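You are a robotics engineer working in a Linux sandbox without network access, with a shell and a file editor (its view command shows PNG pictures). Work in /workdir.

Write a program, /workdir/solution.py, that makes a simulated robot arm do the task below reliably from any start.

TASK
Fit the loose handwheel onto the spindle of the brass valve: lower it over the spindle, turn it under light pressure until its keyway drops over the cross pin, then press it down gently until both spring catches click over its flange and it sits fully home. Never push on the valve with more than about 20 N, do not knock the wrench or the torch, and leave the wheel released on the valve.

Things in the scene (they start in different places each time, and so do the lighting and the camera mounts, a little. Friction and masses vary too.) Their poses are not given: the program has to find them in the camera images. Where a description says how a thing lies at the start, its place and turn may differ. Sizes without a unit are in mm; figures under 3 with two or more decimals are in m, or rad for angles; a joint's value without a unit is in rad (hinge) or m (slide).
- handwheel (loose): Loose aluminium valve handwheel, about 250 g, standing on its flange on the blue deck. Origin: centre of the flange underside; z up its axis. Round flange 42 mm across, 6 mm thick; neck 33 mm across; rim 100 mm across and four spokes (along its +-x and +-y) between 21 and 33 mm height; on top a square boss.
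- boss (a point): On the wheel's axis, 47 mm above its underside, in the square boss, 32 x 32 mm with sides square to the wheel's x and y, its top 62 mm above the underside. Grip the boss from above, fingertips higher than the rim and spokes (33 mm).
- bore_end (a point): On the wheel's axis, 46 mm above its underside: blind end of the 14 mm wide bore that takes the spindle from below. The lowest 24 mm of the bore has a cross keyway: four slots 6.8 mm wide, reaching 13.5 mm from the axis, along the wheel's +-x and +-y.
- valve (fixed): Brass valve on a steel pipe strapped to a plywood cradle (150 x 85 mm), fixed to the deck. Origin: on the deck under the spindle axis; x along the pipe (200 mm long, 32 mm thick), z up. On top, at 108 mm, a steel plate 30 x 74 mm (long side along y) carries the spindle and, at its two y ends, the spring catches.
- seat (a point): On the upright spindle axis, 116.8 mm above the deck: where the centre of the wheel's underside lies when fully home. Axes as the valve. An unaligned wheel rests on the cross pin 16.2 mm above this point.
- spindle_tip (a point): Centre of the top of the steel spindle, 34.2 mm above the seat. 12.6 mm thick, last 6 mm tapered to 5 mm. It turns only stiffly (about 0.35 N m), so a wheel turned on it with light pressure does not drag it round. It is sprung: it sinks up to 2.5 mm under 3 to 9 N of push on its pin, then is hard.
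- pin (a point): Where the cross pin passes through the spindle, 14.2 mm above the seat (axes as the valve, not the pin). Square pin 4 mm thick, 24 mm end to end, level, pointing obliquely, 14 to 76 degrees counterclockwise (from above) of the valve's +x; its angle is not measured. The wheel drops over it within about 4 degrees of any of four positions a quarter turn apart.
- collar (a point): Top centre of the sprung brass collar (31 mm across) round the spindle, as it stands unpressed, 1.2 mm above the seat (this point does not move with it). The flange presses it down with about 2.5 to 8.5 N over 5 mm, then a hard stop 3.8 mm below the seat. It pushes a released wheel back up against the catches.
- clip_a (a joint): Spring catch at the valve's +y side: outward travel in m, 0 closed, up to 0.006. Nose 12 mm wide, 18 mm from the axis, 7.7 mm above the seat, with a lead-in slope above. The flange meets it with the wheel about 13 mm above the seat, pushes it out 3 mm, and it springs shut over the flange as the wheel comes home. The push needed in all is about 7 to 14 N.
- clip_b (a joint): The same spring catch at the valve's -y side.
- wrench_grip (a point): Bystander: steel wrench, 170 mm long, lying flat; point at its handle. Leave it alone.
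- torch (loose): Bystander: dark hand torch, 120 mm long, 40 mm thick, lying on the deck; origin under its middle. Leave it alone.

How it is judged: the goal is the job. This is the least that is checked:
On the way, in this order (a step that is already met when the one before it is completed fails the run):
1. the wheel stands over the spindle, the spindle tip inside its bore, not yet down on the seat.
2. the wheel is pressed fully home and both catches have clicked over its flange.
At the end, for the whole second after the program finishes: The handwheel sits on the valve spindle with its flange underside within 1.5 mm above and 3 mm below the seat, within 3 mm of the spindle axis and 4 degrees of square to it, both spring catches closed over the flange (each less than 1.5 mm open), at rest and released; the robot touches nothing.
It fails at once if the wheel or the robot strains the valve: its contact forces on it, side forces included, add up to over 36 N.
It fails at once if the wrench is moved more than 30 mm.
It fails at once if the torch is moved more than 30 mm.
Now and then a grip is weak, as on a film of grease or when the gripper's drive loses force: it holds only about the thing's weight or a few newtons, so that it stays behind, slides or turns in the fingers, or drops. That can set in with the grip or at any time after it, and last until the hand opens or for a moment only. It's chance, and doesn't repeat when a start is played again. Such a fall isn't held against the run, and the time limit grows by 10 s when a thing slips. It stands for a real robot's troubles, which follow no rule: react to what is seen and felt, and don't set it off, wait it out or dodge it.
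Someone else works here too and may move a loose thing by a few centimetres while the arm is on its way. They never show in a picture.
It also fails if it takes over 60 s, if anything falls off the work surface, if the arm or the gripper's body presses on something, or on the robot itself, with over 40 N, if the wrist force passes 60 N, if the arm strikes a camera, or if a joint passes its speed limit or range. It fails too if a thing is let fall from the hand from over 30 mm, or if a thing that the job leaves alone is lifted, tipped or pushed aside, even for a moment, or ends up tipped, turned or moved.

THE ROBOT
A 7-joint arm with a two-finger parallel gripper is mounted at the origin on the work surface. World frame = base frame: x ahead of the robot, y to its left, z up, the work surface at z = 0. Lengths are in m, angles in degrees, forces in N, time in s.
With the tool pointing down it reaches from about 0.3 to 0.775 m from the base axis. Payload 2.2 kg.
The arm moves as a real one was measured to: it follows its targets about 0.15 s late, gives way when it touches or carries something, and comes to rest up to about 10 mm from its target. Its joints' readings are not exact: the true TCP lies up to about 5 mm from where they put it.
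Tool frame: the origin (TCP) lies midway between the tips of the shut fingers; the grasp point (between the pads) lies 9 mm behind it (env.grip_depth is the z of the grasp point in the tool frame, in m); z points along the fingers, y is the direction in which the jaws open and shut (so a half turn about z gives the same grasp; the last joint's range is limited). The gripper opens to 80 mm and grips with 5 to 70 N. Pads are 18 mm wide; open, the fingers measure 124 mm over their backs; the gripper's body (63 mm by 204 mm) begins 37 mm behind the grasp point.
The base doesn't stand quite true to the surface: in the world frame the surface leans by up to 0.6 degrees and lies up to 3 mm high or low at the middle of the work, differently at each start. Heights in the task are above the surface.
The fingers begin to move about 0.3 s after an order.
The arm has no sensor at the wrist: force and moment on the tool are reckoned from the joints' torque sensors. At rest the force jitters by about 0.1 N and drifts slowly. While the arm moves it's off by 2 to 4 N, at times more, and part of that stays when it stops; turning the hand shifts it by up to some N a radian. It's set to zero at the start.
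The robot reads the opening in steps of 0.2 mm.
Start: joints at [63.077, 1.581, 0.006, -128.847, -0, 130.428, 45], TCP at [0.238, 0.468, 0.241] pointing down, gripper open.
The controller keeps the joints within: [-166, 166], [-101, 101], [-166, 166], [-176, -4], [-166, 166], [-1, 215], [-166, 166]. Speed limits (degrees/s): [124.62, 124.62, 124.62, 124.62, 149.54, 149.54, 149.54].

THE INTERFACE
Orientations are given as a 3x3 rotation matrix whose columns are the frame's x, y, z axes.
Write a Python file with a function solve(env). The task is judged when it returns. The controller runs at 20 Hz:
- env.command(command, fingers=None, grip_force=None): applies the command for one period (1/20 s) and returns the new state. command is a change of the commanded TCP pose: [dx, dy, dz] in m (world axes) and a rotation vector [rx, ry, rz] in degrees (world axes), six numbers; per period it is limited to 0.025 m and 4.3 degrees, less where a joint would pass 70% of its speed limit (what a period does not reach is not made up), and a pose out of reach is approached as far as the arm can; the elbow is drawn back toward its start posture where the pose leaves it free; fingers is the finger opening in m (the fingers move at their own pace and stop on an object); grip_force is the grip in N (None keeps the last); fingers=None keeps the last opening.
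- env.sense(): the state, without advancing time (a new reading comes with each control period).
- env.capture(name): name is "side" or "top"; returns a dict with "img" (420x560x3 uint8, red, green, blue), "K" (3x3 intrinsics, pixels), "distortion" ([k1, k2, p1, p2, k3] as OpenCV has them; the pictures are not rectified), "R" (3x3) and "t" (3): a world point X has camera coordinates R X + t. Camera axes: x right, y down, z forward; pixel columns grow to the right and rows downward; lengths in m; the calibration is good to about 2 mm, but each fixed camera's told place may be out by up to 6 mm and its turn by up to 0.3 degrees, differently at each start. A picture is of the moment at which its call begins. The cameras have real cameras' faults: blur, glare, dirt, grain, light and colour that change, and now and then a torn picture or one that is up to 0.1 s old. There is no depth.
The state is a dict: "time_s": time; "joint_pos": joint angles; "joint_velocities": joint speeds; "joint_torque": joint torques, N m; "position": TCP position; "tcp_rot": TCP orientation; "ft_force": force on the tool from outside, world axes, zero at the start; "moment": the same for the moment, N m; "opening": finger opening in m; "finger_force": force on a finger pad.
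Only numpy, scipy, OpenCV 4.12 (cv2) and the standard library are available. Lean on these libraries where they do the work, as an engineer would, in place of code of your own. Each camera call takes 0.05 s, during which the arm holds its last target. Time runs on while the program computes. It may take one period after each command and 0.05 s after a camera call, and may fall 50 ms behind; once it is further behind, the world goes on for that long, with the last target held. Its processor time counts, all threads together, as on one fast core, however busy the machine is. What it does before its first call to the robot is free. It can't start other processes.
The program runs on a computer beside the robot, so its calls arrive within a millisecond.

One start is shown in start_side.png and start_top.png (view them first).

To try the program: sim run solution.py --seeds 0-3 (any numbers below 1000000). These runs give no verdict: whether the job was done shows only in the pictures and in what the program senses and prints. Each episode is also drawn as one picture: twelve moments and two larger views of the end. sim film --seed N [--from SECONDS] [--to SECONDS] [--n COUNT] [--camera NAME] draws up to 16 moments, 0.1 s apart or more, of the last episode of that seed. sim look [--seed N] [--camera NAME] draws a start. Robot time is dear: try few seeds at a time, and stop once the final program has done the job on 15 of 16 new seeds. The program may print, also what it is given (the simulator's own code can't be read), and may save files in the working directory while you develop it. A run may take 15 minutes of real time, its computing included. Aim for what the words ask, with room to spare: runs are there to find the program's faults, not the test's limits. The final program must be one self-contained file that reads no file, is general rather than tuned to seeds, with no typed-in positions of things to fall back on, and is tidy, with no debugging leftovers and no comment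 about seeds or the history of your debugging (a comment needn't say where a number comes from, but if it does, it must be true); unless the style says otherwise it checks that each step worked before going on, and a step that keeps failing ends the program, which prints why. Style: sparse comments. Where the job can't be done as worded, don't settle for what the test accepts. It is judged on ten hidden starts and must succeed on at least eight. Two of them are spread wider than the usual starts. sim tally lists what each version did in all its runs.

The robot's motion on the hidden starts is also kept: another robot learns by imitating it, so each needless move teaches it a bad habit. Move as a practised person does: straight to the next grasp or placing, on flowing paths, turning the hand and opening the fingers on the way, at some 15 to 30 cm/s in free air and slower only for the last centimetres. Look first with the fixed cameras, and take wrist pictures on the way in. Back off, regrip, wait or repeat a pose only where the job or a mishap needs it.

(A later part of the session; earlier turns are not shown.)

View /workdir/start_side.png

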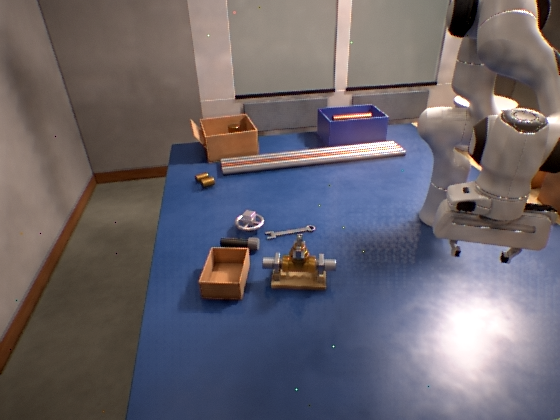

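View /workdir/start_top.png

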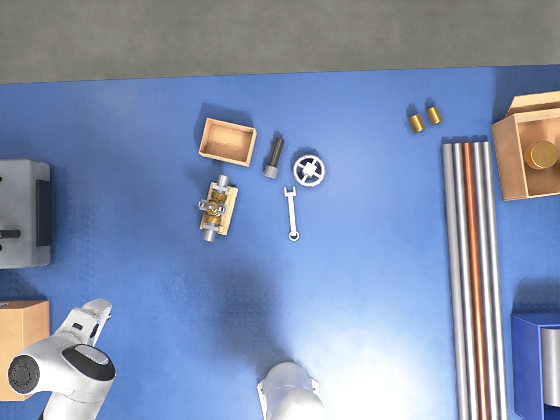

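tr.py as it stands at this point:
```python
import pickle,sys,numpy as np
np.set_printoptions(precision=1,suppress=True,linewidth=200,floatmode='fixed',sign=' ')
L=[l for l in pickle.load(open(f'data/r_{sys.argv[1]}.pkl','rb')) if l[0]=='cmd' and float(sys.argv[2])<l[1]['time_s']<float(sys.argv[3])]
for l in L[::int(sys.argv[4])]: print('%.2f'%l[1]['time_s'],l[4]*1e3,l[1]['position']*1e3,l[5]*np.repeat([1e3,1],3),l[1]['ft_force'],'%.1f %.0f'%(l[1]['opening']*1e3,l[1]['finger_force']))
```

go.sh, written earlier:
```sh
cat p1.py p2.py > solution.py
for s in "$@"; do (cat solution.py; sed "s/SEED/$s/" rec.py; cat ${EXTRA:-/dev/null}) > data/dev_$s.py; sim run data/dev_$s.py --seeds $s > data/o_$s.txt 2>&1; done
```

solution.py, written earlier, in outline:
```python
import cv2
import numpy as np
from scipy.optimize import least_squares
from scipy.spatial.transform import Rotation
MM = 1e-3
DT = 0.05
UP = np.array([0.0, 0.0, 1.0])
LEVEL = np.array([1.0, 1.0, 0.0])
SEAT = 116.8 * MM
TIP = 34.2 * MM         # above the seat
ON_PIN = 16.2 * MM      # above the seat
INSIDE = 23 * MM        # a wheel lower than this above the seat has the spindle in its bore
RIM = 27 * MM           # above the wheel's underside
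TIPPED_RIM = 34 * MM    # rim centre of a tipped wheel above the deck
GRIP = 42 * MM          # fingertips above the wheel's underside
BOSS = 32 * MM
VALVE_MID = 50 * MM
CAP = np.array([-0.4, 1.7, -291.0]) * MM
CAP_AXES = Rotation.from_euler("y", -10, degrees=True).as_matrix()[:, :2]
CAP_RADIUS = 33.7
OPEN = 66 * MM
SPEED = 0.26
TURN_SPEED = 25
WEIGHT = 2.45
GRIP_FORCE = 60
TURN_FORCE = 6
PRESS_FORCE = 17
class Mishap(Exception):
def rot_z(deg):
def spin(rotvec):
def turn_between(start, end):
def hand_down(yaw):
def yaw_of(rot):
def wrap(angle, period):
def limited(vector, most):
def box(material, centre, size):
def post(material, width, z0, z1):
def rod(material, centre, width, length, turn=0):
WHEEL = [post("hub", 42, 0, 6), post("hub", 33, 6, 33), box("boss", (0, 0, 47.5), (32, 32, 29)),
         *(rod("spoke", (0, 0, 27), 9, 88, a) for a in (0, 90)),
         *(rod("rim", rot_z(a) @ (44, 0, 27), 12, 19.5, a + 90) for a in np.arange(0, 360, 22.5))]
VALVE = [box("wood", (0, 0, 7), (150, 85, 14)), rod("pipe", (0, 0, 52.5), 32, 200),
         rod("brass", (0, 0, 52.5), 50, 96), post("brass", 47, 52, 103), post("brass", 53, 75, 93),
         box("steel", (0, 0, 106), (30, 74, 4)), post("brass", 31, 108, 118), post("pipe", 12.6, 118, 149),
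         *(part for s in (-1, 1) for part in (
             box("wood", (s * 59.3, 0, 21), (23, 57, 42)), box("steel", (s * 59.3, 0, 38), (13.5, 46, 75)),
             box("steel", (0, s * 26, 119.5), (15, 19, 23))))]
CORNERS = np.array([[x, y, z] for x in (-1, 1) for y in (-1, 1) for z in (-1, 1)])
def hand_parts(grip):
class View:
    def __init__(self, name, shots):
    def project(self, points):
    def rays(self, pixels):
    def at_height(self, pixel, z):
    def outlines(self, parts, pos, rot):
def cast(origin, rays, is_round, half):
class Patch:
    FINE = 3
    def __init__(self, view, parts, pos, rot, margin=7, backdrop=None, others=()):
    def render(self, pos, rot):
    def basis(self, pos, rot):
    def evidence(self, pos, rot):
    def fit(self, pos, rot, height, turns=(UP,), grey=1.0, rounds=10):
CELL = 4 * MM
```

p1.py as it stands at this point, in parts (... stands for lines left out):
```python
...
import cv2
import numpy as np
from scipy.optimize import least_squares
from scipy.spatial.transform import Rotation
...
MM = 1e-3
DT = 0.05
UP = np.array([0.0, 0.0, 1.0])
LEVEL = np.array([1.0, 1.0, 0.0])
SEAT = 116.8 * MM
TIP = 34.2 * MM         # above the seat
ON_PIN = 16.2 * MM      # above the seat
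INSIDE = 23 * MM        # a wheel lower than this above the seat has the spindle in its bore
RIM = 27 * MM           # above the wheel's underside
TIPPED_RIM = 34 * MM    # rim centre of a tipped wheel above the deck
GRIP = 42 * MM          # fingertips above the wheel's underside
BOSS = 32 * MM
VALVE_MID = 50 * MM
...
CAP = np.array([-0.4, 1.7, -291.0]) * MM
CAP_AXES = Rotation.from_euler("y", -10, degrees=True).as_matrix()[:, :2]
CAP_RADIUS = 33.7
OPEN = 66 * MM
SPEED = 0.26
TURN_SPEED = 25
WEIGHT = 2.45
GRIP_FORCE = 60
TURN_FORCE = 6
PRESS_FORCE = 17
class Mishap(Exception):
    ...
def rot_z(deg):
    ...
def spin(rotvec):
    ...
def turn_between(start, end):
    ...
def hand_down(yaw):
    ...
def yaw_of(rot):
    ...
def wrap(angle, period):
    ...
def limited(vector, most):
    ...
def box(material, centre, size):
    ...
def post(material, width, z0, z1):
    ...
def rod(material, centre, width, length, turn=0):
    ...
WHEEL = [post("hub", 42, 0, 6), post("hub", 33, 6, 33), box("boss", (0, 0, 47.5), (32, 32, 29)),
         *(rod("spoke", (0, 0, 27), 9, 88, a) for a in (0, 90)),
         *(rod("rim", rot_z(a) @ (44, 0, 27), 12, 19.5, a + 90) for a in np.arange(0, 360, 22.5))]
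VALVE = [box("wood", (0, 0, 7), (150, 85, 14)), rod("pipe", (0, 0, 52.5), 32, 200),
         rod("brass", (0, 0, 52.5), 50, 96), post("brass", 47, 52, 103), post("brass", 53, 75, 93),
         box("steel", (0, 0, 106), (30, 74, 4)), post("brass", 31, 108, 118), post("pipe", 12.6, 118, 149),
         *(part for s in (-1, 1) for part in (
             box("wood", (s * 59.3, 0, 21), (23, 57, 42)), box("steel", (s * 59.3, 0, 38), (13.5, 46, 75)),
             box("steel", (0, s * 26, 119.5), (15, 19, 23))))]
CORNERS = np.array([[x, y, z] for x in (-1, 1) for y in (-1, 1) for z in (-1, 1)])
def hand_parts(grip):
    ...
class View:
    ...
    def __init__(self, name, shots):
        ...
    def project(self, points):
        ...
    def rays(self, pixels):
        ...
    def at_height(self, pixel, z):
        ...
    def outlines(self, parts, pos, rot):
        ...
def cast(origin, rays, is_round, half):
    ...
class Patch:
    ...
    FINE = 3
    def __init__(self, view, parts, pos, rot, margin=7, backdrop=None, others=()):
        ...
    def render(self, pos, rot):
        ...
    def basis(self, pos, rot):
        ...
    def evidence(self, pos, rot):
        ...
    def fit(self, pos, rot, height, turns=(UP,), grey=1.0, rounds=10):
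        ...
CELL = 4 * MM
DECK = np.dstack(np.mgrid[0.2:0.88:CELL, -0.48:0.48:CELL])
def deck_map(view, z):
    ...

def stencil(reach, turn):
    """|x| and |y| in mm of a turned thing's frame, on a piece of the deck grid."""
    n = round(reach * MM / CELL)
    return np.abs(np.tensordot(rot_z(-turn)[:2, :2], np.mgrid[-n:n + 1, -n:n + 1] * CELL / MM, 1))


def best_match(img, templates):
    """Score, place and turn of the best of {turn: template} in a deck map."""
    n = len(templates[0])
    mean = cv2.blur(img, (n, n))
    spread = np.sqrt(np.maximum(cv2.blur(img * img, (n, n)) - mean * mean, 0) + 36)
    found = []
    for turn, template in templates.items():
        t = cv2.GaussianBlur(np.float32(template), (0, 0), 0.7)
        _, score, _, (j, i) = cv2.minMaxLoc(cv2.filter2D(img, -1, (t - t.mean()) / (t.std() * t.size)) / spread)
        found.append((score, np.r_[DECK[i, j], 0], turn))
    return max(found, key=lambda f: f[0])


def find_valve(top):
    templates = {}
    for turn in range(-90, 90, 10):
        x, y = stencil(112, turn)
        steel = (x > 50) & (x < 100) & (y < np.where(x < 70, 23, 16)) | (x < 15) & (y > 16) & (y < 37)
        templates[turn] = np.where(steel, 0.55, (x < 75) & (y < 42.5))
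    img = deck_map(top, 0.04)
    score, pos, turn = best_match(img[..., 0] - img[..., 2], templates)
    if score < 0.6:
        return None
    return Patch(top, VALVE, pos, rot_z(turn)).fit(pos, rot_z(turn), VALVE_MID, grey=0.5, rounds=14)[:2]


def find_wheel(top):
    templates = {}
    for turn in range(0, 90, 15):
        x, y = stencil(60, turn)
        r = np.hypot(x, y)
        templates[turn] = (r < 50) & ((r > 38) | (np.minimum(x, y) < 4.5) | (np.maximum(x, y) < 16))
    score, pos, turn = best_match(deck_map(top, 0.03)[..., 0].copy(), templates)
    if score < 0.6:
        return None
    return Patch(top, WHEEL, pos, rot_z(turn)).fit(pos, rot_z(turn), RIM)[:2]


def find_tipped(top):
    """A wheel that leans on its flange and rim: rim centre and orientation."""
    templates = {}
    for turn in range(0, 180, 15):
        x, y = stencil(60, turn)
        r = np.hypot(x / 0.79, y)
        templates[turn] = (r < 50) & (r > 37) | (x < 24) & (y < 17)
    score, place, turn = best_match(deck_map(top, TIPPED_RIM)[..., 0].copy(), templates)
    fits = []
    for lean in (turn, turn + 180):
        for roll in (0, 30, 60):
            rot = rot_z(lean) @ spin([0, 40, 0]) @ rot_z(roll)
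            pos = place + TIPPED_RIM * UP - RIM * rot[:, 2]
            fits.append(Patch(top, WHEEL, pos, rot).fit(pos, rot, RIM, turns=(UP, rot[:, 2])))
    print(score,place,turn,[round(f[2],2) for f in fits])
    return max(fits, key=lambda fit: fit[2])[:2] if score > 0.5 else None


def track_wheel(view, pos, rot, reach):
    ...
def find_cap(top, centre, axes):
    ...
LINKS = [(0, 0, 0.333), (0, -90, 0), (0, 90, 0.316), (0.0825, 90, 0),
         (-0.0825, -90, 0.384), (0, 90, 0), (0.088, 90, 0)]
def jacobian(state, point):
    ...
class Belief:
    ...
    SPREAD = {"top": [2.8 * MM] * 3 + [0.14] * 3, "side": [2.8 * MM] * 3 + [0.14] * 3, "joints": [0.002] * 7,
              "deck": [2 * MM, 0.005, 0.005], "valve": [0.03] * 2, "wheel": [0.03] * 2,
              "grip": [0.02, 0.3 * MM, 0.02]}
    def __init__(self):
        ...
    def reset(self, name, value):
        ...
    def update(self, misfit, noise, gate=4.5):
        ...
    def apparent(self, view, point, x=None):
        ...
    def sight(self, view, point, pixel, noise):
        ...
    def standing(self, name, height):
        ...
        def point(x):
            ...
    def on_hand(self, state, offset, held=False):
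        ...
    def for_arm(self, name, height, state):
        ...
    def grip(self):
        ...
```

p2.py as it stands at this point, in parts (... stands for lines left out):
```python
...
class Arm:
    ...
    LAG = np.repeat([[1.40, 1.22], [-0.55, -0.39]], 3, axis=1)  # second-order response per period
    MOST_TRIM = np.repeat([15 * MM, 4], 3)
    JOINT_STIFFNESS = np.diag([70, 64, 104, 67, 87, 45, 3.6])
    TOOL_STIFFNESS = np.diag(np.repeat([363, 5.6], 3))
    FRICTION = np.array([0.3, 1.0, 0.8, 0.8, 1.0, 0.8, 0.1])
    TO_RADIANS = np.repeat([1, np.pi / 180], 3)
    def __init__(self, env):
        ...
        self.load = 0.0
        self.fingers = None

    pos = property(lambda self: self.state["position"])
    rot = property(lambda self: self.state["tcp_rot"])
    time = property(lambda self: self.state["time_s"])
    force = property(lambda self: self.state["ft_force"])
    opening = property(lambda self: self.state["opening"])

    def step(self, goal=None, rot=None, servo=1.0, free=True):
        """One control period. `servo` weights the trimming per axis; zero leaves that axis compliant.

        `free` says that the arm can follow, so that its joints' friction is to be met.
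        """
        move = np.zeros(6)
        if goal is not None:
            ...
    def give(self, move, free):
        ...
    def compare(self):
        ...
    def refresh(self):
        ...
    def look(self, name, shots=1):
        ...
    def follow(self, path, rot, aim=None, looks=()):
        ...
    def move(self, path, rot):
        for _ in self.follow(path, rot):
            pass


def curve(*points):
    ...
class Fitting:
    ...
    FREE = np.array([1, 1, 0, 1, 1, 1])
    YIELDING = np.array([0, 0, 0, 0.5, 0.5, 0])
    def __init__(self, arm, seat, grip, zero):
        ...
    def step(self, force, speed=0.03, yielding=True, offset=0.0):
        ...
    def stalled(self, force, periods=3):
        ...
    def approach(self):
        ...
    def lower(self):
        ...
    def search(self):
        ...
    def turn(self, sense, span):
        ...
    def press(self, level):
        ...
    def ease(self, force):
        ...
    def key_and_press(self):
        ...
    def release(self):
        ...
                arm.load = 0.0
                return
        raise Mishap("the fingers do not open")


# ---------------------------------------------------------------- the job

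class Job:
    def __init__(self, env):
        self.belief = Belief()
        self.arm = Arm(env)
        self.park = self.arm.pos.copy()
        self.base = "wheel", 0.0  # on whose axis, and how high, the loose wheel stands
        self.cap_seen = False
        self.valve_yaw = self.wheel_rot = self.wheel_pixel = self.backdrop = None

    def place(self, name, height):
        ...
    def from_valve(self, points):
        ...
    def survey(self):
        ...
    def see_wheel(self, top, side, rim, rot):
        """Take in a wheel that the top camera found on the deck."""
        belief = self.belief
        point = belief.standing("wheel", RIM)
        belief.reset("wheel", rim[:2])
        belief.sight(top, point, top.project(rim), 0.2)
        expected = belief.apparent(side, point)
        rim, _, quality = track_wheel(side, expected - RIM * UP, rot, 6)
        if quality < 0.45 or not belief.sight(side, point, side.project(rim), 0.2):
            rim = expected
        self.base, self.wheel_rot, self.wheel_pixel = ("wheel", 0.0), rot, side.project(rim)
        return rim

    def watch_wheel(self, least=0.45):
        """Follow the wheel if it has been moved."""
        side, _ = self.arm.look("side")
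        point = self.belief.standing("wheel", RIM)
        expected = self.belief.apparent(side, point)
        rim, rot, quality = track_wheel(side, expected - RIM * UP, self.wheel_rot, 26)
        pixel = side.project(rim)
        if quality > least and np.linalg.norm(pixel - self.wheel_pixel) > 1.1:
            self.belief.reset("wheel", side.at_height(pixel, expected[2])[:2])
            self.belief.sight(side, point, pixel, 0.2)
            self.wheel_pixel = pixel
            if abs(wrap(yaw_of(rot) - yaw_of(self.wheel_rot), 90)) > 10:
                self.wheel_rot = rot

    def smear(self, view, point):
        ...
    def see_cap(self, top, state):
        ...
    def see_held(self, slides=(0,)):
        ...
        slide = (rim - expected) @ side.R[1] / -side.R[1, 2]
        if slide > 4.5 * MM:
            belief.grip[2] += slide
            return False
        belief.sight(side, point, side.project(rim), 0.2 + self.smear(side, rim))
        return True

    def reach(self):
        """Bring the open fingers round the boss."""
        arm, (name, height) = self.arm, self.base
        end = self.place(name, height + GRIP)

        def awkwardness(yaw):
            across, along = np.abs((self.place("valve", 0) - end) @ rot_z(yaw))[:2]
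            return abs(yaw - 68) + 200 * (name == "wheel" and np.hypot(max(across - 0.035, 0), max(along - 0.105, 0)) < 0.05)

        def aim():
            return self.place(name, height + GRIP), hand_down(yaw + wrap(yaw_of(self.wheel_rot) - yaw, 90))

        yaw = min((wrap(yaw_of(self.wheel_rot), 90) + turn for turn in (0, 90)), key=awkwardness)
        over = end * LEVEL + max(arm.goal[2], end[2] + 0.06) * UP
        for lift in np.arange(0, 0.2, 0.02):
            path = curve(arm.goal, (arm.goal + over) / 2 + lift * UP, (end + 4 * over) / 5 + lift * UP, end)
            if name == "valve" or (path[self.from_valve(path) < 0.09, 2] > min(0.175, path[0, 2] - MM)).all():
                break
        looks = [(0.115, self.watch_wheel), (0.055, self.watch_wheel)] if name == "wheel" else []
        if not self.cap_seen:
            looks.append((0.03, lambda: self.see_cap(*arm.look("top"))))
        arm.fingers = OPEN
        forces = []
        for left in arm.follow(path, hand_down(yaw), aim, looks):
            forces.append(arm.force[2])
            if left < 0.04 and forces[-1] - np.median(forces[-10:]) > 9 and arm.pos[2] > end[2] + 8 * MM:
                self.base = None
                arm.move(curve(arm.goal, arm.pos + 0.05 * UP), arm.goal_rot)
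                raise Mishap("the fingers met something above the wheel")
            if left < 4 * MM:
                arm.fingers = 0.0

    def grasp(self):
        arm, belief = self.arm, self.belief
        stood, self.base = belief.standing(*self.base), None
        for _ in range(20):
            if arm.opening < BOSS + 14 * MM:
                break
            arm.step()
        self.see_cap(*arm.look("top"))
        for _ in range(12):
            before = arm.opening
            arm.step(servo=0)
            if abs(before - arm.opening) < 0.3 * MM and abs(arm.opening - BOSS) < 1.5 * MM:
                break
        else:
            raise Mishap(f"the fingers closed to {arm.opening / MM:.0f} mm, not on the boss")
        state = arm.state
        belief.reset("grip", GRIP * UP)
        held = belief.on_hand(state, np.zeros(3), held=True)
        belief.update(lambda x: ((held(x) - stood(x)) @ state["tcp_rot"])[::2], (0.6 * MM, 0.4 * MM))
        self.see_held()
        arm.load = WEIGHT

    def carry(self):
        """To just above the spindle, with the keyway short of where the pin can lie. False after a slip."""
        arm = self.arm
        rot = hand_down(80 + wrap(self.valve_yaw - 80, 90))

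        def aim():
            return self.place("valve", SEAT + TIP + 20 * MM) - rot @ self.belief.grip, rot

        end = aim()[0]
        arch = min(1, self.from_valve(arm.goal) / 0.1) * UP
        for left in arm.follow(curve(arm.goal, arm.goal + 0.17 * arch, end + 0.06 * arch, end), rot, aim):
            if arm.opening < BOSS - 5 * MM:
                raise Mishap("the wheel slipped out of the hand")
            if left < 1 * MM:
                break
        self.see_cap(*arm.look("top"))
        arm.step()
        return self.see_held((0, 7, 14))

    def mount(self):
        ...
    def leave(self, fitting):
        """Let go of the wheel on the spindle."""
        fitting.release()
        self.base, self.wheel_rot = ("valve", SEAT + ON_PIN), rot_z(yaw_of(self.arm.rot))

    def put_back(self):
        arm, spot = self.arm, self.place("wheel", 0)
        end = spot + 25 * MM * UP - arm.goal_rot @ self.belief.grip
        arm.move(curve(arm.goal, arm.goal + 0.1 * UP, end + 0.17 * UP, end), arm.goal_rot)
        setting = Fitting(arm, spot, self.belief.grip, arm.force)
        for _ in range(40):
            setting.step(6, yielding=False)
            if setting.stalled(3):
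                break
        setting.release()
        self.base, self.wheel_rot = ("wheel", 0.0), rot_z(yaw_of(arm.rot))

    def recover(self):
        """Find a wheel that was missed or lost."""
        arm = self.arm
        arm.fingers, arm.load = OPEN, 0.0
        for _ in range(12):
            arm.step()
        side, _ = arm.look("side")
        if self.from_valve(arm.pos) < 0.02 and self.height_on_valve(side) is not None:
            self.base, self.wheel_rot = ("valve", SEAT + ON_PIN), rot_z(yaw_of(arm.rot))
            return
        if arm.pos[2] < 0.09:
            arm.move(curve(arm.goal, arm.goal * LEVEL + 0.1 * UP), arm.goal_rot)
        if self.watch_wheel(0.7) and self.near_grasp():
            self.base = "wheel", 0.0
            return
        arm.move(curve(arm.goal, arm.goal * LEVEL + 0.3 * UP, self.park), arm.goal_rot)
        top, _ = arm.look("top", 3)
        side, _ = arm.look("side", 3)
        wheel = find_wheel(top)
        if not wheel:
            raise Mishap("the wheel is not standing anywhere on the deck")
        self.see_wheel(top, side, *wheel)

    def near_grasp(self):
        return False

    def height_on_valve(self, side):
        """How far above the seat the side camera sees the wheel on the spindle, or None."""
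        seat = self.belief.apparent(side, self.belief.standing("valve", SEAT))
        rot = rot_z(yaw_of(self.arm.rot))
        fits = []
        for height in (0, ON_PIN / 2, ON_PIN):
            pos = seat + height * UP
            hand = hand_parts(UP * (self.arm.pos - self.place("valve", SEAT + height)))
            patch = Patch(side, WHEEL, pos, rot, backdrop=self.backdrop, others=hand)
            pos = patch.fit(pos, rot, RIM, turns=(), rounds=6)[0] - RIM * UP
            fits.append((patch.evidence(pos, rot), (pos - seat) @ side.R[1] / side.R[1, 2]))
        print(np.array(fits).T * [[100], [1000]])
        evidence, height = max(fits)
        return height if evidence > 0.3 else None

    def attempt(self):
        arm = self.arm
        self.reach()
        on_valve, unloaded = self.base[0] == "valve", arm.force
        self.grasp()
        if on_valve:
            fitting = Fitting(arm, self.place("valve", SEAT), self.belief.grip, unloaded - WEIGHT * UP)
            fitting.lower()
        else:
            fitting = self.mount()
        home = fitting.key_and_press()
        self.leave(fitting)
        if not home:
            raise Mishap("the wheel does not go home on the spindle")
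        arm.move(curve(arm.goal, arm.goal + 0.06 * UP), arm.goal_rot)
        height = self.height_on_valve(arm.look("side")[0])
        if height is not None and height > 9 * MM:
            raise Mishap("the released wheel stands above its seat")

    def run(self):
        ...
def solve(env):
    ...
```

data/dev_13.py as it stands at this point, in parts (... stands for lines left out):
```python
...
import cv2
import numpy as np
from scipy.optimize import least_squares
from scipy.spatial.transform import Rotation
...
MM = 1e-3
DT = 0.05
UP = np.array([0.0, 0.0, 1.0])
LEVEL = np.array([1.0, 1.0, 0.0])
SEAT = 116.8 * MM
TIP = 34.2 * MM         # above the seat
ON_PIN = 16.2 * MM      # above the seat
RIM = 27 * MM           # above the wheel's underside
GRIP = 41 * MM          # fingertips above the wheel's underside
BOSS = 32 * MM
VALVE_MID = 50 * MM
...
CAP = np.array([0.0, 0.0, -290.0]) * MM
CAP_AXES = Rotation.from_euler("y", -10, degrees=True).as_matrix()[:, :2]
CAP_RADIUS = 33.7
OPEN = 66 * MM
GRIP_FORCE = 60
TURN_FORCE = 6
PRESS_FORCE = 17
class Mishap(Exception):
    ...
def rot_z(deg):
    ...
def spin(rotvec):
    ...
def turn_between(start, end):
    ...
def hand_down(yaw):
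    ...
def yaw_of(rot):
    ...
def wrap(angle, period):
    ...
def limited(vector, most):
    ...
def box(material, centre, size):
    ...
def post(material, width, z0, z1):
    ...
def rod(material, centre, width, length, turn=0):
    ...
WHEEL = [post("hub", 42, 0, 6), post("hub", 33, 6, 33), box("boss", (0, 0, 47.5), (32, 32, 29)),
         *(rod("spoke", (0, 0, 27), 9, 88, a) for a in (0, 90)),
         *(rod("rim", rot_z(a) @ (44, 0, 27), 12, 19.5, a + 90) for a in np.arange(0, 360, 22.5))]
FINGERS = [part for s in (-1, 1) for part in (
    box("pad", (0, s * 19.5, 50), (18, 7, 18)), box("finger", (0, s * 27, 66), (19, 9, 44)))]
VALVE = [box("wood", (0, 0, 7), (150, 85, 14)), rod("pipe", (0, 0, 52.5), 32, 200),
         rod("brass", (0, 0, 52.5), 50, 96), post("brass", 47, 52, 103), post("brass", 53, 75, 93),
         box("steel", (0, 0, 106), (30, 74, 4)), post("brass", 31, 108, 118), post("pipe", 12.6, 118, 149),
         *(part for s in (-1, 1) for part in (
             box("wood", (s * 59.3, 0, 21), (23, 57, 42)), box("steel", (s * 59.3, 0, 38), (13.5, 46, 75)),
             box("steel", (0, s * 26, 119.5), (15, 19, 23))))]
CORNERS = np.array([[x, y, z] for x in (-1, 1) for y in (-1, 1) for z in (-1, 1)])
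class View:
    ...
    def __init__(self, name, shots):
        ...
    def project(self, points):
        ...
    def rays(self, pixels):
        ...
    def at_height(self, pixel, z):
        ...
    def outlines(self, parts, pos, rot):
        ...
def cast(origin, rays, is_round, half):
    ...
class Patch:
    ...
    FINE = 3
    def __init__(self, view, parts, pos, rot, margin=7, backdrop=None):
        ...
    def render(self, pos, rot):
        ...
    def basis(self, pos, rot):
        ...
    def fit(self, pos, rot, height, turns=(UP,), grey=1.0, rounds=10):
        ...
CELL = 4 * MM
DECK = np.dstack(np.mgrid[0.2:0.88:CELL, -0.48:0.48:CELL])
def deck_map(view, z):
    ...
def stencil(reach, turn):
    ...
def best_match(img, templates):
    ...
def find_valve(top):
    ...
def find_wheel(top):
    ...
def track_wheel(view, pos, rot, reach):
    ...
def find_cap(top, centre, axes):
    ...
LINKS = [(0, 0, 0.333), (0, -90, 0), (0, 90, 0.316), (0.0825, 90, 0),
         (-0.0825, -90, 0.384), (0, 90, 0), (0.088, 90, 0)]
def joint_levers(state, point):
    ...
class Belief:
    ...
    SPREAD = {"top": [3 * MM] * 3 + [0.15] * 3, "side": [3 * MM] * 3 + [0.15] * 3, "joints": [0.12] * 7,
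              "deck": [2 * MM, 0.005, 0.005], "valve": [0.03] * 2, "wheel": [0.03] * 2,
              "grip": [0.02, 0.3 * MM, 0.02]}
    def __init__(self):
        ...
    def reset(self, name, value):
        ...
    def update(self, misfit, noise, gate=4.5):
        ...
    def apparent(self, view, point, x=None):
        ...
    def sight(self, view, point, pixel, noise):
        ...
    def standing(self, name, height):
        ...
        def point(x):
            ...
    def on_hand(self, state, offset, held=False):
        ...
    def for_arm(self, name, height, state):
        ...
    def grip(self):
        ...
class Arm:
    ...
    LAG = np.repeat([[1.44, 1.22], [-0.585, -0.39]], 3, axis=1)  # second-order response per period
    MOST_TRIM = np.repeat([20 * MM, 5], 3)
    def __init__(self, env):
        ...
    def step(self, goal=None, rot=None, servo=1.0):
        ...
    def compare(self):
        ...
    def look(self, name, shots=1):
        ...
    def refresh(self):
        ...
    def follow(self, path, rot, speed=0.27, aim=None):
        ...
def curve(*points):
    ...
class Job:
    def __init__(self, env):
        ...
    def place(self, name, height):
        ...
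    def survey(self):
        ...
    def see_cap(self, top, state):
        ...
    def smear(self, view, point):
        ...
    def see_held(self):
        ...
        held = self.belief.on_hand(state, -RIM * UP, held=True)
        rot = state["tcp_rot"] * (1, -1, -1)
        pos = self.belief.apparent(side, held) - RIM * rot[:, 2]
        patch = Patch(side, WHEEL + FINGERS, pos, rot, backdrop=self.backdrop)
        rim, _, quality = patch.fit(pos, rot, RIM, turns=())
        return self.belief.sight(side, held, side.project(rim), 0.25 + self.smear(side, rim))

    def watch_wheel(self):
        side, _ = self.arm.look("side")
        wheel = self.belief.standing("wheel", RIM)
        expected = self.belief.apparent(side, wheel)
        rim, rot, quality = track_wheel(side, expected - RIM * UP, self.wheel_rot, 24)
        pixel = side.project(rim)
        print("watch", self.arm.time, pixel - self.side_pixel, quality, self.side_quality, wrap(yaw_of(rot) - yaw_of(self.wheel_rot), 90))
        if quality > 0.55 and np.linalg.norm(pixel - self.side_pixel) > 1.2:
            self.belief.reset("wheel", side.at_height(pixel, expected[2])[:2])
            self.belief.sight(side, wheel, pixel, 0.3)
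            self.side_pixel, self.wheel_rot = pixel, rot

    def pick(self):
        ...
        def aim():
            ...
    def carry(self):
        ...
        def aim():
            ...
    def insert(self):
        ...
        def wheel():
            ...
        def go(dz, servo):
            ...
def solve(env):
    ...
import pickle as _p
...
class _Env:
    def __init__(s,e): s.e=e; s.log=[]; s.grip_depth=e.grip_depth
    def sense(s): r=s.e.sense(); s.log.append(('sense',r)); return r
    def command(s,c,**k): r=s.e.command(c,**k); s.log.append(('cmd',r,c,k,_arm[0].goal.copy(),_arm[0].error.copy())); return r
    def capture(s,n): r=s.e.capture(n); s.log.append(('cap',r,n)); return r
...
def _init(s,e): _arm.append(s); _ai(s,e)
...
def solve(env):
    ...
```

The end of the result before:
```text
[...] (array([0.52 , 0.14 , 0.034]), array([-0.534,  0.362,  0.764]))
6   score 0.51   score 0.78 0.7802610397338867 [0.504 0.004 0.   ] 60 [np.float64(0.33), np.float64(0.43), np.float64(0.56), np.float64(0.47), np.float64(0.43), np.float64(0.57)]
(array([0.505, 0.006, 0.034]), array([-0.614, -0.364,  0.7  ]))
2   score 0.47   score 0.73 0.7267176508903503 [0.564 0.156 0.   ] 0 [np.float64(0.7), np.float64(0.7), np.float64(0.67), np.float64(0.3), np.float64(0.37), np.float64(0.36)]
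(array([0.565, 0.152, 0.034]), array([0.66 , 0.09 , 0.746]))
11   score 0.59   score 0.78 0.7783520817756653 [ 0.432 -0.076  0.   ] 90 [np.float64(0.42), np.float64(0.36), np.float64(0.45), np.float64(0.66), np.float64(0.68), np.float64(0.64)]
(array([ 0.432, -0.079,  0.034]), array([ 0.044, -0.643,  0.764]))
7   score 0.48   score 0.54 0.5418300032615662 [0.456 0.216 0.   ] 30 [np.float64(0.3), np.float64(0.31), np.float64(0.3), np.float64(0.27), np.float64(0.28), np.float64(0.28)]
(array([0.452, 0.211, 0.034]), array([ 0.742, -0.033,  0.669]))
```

```bash
cd /workdir; python3 - <<'E'
s=open('p1.py').read()
s=s.replace('''    print(score,place,turn,[round(f[2],2) for f in fits])
    return max(fits, key=lambda fit: fit[2])[:2] if score > 0.5 else None''','''    return max(fits, key=lambda fit: fit[2])[:2]''').replace('''templates)
    fits = []''','''templates)
    if score < 0.64:
        return None
    fits = []''')
s=s.replace('def find_wheel(top):\n','def find_wheel(top, least=0.6):\n    """The upright wheel on the deck: rim centre and orientation."""\n').replace('''    if score < 0.6:
        return None
    return Patch(top, WHEEL''','''    if score < least:
        return None
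    return Patch(top, WHEEL''').replace("def find_valve(top):\n",'def find_valve(top):\n    """The valve\'s middle and orientation."""\n')
open('p1.py','w').write(s)
s=open('p2.py').read()
s=s.replace("        print(np.array(fits).T * [[100], [1000]])\n","")
a=s.index("    def recover(");b=s.index("    def height_on_valve")
s=s[:a]+'''    def recover(self):
        """Find a wheel that was missed or lost."""
        arm = self.arm
        lost, arm.load = arm.load > 0, 0.0
        arm.open_hand()
        self.wheel_rot = rot_z(yaw_of(arm.rot))
        if lost and self.from_valve(arm.pos) < 0.02 and self.height_on_valve() is not None:
            self.base = ON_VALVE
            return
        if lost and np.linalg.norm(arm.pos - self.place("wheel", 0)) < 0.15 and self.watch_wheel() > 0.7:
            self.base = ON_DECK
            return
        for _ in range(3):
            self.stand_aside()
            top, _ = arm.look("top", 3)
            wheel = find_wheel(top, 0.68)
            if wheel:
                self.see_wheel(top, arm.look("side", 3)[0], *wheel)
                return
            tipped = find_tipped(top)
            if tipped:
                self.set_upright(*tipped)
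        raise Mishap("the wheel does not stand upright anywhere on the deck")

    def stand_aside(self):
        """Swing the arm out of the top camera's way."""
        arm = self.arm
        bearing = min(np.degrees(np.arctan2(arm.goal[1], arm.goal[0])) + 45, 63)
        end = rot_z(bearing) @ (0.45, 0, 0.24)
        arm.move(curve(arm.goal, *[arm.goal * LEVEL + end * UP] * 2, end), hand_down(HAND_YAW))

    def set_upright(self, rim, rot):
        """Press the raised side of a tipped wheel's rim until the wheel rocks back onto its flange."""
        arm = self.arm
        if self.from_valve(rim) < 0.08:
            raise Mishap("the wheel leans on the valve")
        outward = -rot[:, 2] * LEVEL / np.linalg.norm(rot[:2, 2])
        touch = self.place("wheel", 68 * MM) + 35 * MM * outward
        hand = hand_down(self.hand_yaw(touch, range(20, 125, 15)))
        arm.fingers = 0.0
        arm.move(self.path_down(touch + 6 * MM * UP), hand)
        unloaded = arm.force[2]
        for _ in arm.follow(curve(arm.goal, touch - 4 * MM * UP, touch + (20 * outward - 18 * UP) * MM), hand):
            if arm.force[2] - unloaded > 12:
                break
        arm.fingers = OPEN

'''+s[b:]
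s=s.replace("                self.set_upright(*tipped)",'''                self.belief.reset("wheel", tipped[0][:2])
                self.belief.sight(top, self.belief.standing("wheel", TIPPED_RIM), top.project(tipped[0]), 0.5)
                self.set_upright(tipped[1][:, 2])''').replace("def set_upright(self, rim, rot)","def set_upright(self, axis)").replace("self.from_valve(rim) < 0.08",'self.from_valve(self.place("wheel", 0)) < 0.08').replace("-rot[:, 2] * LEVEL / np.linalg.norm(rot[:2, 2])","-axis * LEVEL / np.linalg.norm(axis[:2])")
s=s.replace('''def height_on_valve(self, side):
        """How far above the seat the side camera sees the wheel on the spindle, or None."""
''','''def height_on_valve(self):
        """How far above the seat the side camera sees the wheel on the spindle, or None."""
        side, _ = self.arm.look("side")
''').replace('self.height_on_valve(arm.look("side")[0])','self.height_on_valve()')
s=s.replace('("valve", SEAT + ON_PIN)','ON_VALVE').replace('("wheel", 0.0)','ON_DECK').replace('''        self.base = "wheel", 0.0  # on whose axis, and how high, the loose wheel stands
''','''        self.base = None  # where the loose wheel stands; None while it is held or lost
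''').replace("        self.park = self.arm.pos.copy()\n","").replace("class Job:",'''ON_DECK = "wheel", 0.0
ON_VALVE = "valve", SEAT + ON_PIN
HAND_YAW = 68  # shows the jaws to the side camera


class Job:''')
s=s.replace("def watch_wheel(self, least=0.45):","def watch_wheel(self):").replace("quality > least and","quality > 0.45 and").replace('has been moved."""','has been moved. Returns the quality of the sighting."""').replace('''                self.wheel_rot = rot
''','''                self.wheel_rot = rot
        return quality
''')
a=s.index("    def reach(");b=s.index("        looks = [(0.115")
s=s[:a]+'''    def hand_yaw(self, place, choices):
        """The handiest of the given turns at which the gripper's body keeps off the valve."""
        def awkwardness(yaw):
            offset = np.abs((self.place("valve", 0) - place) @ rot_z(yaw))[:2]
            gap = np.linalg.norm(np.maximum(offset - (0.032, 0.102), 0))
            return abs(yaw - HAND_YAW) + 20 * max(0, 55 - gap / MM)
        return min(choices, key=awkwardness)

    def path_down(self, end):
        """An arc that clears the valve and comes down on `end` from above."""
        start = self.arm.goal
        over = end * LEVEL + max(start[2], end[2] + min(0.06, np.linalg.norm((end - start)[:2]))) * UP
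        clear = min(0.175, start[2] - MM)
        for lift in np.arange(0, 0.14, 0.02):
            path = curve(start, (start + over) / 2 + lift * UP, (end + 4 * over) / 5 + lift * UP, end)
            if end[2] > SEAT or (path[self.from_valve(path) < 0.09, 2] > clear).all():
                break
        return path

    def reach(self):
        """Bring the open fingers round the boss."""
        arm, (name, height) = self.arm, self.base
        end = self.place(name, height + GRIP)
        yaw = yaw_of(self.wheel_rot)
        if self.base == ON_DECK:
            yaw = self.hand_yaw(end, wrap(yaw, 90) + np.array([0, 90]))

        def aim():
            return self.place(name, height + GRIP), hand_down(yaw + wrap(yaw_of(self.wheel_rot) - yaw, 90))

'''+s[b:]
s=s.replace('if name == "wheel" else []','if self.base == ON_DECK else []').replace("arm.follow(path, hand_down(yaw), aim, looks)","arm.follow(self.path_down(end), hand_down(yaw), aim, looks)")
s=s.replace('''        for _ in self.follow(path, rot):
            pass
''','''        for left in self.follow(path, rot):
            if left < 3 * MM:
                break

    def open_hand(self):
        self.fingers = OPEN
        for _ in range(30):
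            self.step()
            if self.opening > BOSS + 15 * MM:
                break
''')
s=s.replace('''        stood, self.base = belief.standing(*self.base), None
''','''        base, self.base = self.base, None
''').replace('''        state = arm.state
        belief.reset("grip"''','''        if not arm.grips_firmly:
            arm.step(servo=0)
        if not arm.grips_firmly:
            self.base = base
            arm.open_hand()
            raise Mishap("the grip is weak")
        state, stood = arm.state, belief.standing(*base)
        belief.reset("grip"''').replace('''self.state["opening"])
''','''self.state["opening"])
    grips_firmly = property(lambda self: self.state["finger_force"] > GRIP_FORCE / 3)
''').replace("return self.see_held((0, 7, 14))","return self.see_held((0, 7, 14)) and arm.grips_firmly")
s=s.replace('''        for left in arm.follow(curve(arm.goal, arm.goal + 0.17''','''        for left in arm.follow(curve(arm.goal, arm.goal + 0.17''')
open('p2.py','w').write(s)
E
for p in "2 3.8" "11 4.6" "6 4.8" "0 3.45"; do set -- $p; (echo "T0=$2"; cat drop.py) > data/x.py; EXTRA=data/x.py bash go.sh $1;  grep -v -E "printed|1 run" data/o_$1.txt; cp data/r_$1.pkl data/d_$1.pkl; done
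```

```text
seed 2: ran (26.56 s, 0.56 s of it while the program computed)
  peaks (forces smoothed over 0.04 s; joint_speed as a share of its limit): {'wrist_N': 12.89, 'joint_speed': 0.35}; upsets: ['handwheel was moved 19 mm at 1.9 s']
    3.52 grasp None [-1.1 -0.0 41.5]
    Trying again: the wheel slipped out of the hand
    13.53 recover None [-1.0 -0.0 41.5]
    16.73 grasp None [-0.8 -0.1 41.5]
    19.53 carry 1.0 [-0.9 -0.1 41.2]
    20.29 approach None [-0.2  0.4 37.7] maxF 0.5
    21.24 lower 1.0 [-0.1 -2.1 13.5] maxF 6.2
    22.84 turn 0.0138 [-0.1 -2.3 12.3] maxF 7.4
    23.94 press 1.0 [ 0.1 -1.6 -5.3] maxF 18.9
    25.19 height_on_valve 0.0006 [-0.4 -0.0 41.6]
    The wheel is home and released.
seed 2 drawn, picture: /workdir/pics/film_64_2.png
seed 11: ran (20.79 s, 0.74 s of it while the program computed)
  peaks (forces smoothed over 0.04 s; joint_speed as a share of its limit): {'wrist_N': 4.3, 'joint_speed': 0.52}
    3.11 grasp None [-1.4 -0.0 40.7]
    Trying again: the wheel slipped out of the hand
    Stopped: the wheel does not stand upright anywhere on the deck
seed 11 drawn, picture: /workdir/pics/film_65_11.png
seed 6: ran (15.49 s, 0.64 s of it while the program computed)
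  peaks (forces smoothed over 0.04 s; joint_speed as a share of its limit): {'wrist_N': 3.97, 'joint_speed': 0.4}
    3.65 grasp None [-1.2 -0.0 40.9]
    Trying again: the wheel slipped out of the hand
    6.40 height_on_valve None [-1.2 -0.0 40.9]
    Stopped: the wheel does not stand upright anywhere on the deck
seed 6 drawn, picture: /workdir/pics/film_66_6.png
seed 0: ran (20.02 s, 0.33 s of it while the program computed)
  peaks (forces smoothed over 0.04 s; joint_speed as a share of its limit): {'wrist_N': 15.86, 'joint_speed': 0.34}
    3.60 grasp None [-0.5 -0.1 40.5]
    Trying again: the wheel slipped out of the hand
    7.70 recover None [-0.5 -0.1 40.5]
    10.90 grasp None [-1.7 -0.1 41.6]
    13.70 carry 1.0 [-1.8 -0.0 41.5]
    14.46 approach None [-0.1 -0.2 38.0] maxF 0.7
    15.41 lower 1.0 [ 0.8 -0.8 13.4] maxF 5.6
    16.31 turn 0.0128 [ 0.5 -1.5 11.2] maxF 6.1
    17.36 press 1.0 [ 1.1 -0.4 -5.4] maxF 15.8
    18.61 height_on_valve 0.0002 [-1.5 -0.0 41.4]
    The wheel is home and released.
seed 0 drawn, picture: /workdir/pics/film_67_0.png
```

```bash
cd /workdir; python3 tr.py 0 3.4 5.6 2; cat > t6.py <<'E'
import pickle
from solution import *
T=[]
for f in (11,6,0):
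    L=[l for l in pickle.load(open(f'data/d_{f}.pkl','rb')) if l[0]=='cap']; i=6
    while i<len(L):
        if [l[2] for l in L[i:i+3]]==['top']*3:
            v=View('top',[l[1] for l in L[i:i+3]]); r=find_tipped(v); print(f,r and (r[0],r[1][:,2])); T.append(v.img[130:290,180:360,::-1].astype(np.uint8)); i+=3
        else: i+=1
T+=[T[0]*0]*(8-len(T))
cv2.imwrite('pics/z.png',cv2.resize(np.vstack([np.hstack(T[:4]),np.hstack(T[4:8])]),None,fx=2.7,fy=2.7,interpolation=cv2.INTER_CUBIC))
E
python3 t6.py
```

View /workdir/pics/z.png

```text
3.45 [ 586.0  265.9   43.2] [ 587.3  266.9   42.9] [-1.1 -1.3  0.1 -0.5 -0.1  0.2] [ 3.1 -1.3 -1.2] 35.4 0
3.55 [ 586.0  265.9   43.2] [ 587.4  266.7   42.8] [-1.4 -0.8  0.3 -0.4 -0.1  0.1] [ 1.4 -1.0  1.5] 31.9 61
3.70 [ 586.0  265.8   49.2] [ 587.7  266.8   42.9] [-1.5 -0.8  0.4 -0.4 -0.0 -0.1] [ 2.5 -0.4 -2.9] 31.9 61
3.80 [ 585.5  264.2   62.2] [ 588.4  267.2   44.8] [-1.8 -1.0  1.2 -0.4  0.0 -0.1] [ 1.6 -1.0 -5.2] 31.9 61
3.90 [ 583.7  258.7   81.3] [ 592.0  268.1   53.9] [-3.9 -2.1  2.1 -0.5  0.5 -0.1] [ 1.7 -0.6 -2.4] 37.6 0
4.00 [ 579.7  246.8  104.1] [ 594.9  266.3   72.2] [-8.6 -4.4 -0.3 -0.6  1.1 -0.2] [ 0.8  1.9 -1.0] 39.8 0
4.10 [ 574.4  230.4  124.6] [ 593.7  257.3   95.3] [-8.8 -3.8 -2.8 -0.4  1.2  0.0] [ 1.7  1.7 -1.1] 33.7 0
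4.20 [ 568.1  211.3  142.4] [ 588.6  241.6  119.0] [-8.7 -2.2 -4.5 -0.2  0.8  0.4] [ 1.8  1.8 -0.2] 24.2 0
4.30 [ 568.1  211.3  142.4] [ 580.2  221.7  138.8] [-8.2 -0.2 -5.7 -0.1  0.3  0.6] [ 2.9 -0.8 -0.7] 14.3 0
4.40 [ 568.1  211.3  142.4] [ 569.5  207.2  147.4] [-4.8  5.2 -7.1 -0.1 -0.1  0.5] [-0.1 -3.0 -1.0] 4.4 0
4.50 [ 568.1  211.3  142.4] [ 559.6  206.7  144.4] [ 4.1  5.5 -2.3 -0.1 -0.8  0.5] [ 0.4 -1.5 -0.6] 0.6 0
4.60 [ 568.1  211.3  142.4] [ 556.3  211.7  140.6] [ 9.5 -0.5  3.2 -0.0 -1.1  0.1] [-0.1  0.2 -1.1] 6.7 0
4.70 [ 568.1  211.3  142.4] [ 557.5  212.4  139.8] [ 8.9 -2.6  3.7 -0.1 -0.9 -0.3] [-0.0 -0.2 -0.5] 16.2 0
4.80 [ 568.1  211.3  142.4] [ 559.6  211.6  140.1] [ 9.3 -1.6  3.3 -0.0 -0.6 -0.3] [-0.2 -0.4 -1.0] 26.3 0
4.90 [ 568.1  211.3  142.4] [ 562.3  211.1  140.9] [ 7.2 -0.2  2.0 -0.0 -0.4 -0.3] [ 0.1 -0.3 -1.1] 36.2 0
5.00 [ 568.1  211.3  142.4] [ 564.6  211.1  141.4] [ 4.6  0.3  1.0  0.0 -0.1 -0.3] [-0.3 -0.2 -1.5] 46.3 0
5.10 [ 568.1  211.3  144.5] [ 566.1  211.1  141.6] [ 2.7  0.4  0.6  0.0 -0.0 -0.3] [-0.2 -0.4 -1.2] 56.2 0
5.20 [ 568.1  211.4  154.1] [ 567.7  211.2  142.6] [ 1.4  0.4  0.8  0.0  0.1 -0.3] [-1.1 -1.0 -1.4] 64.2 0
5.30 [ 567.7  211.6  170.6] [ 571.7  212.5  147.4] [-1.4 -0.4  1.5 -0.1  0.4 -0.3] [ 0.7 -0.3 -2.2] 65.9 0
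5.40 [ 564.2  213.4  193.8] [ 574.7  213.8  158.6] [-5.6 -1.7  2.5 -0.2  0.8 -0.2] [ 1.1 -0.1 -2.7] 66.1 0
5.50 [ 550.4  220.6  215.0] [ 573.8  215.4  178.4] [-7.9 -2.6  2.5 -0.3  0.8 -0.1] [ 2.2 -0.9 -2.5] 66.1 0
11 None
11 (array([ 0.41250776, -0.08637912,  0.03401064]), array([-0.12174639, -0.63341603,  0.76417403]))
11 (array([ 0.41231834, -0.08648552,  0.03399666]), array([-0.13452611, -0.629512  ,  0.76525641]))
6 None
6 (array([0.19056454, 0.47657101, 0.03364732]), array([0.41522225, 0.54485638, 0.7285067 ]))
6 None
0 None
```

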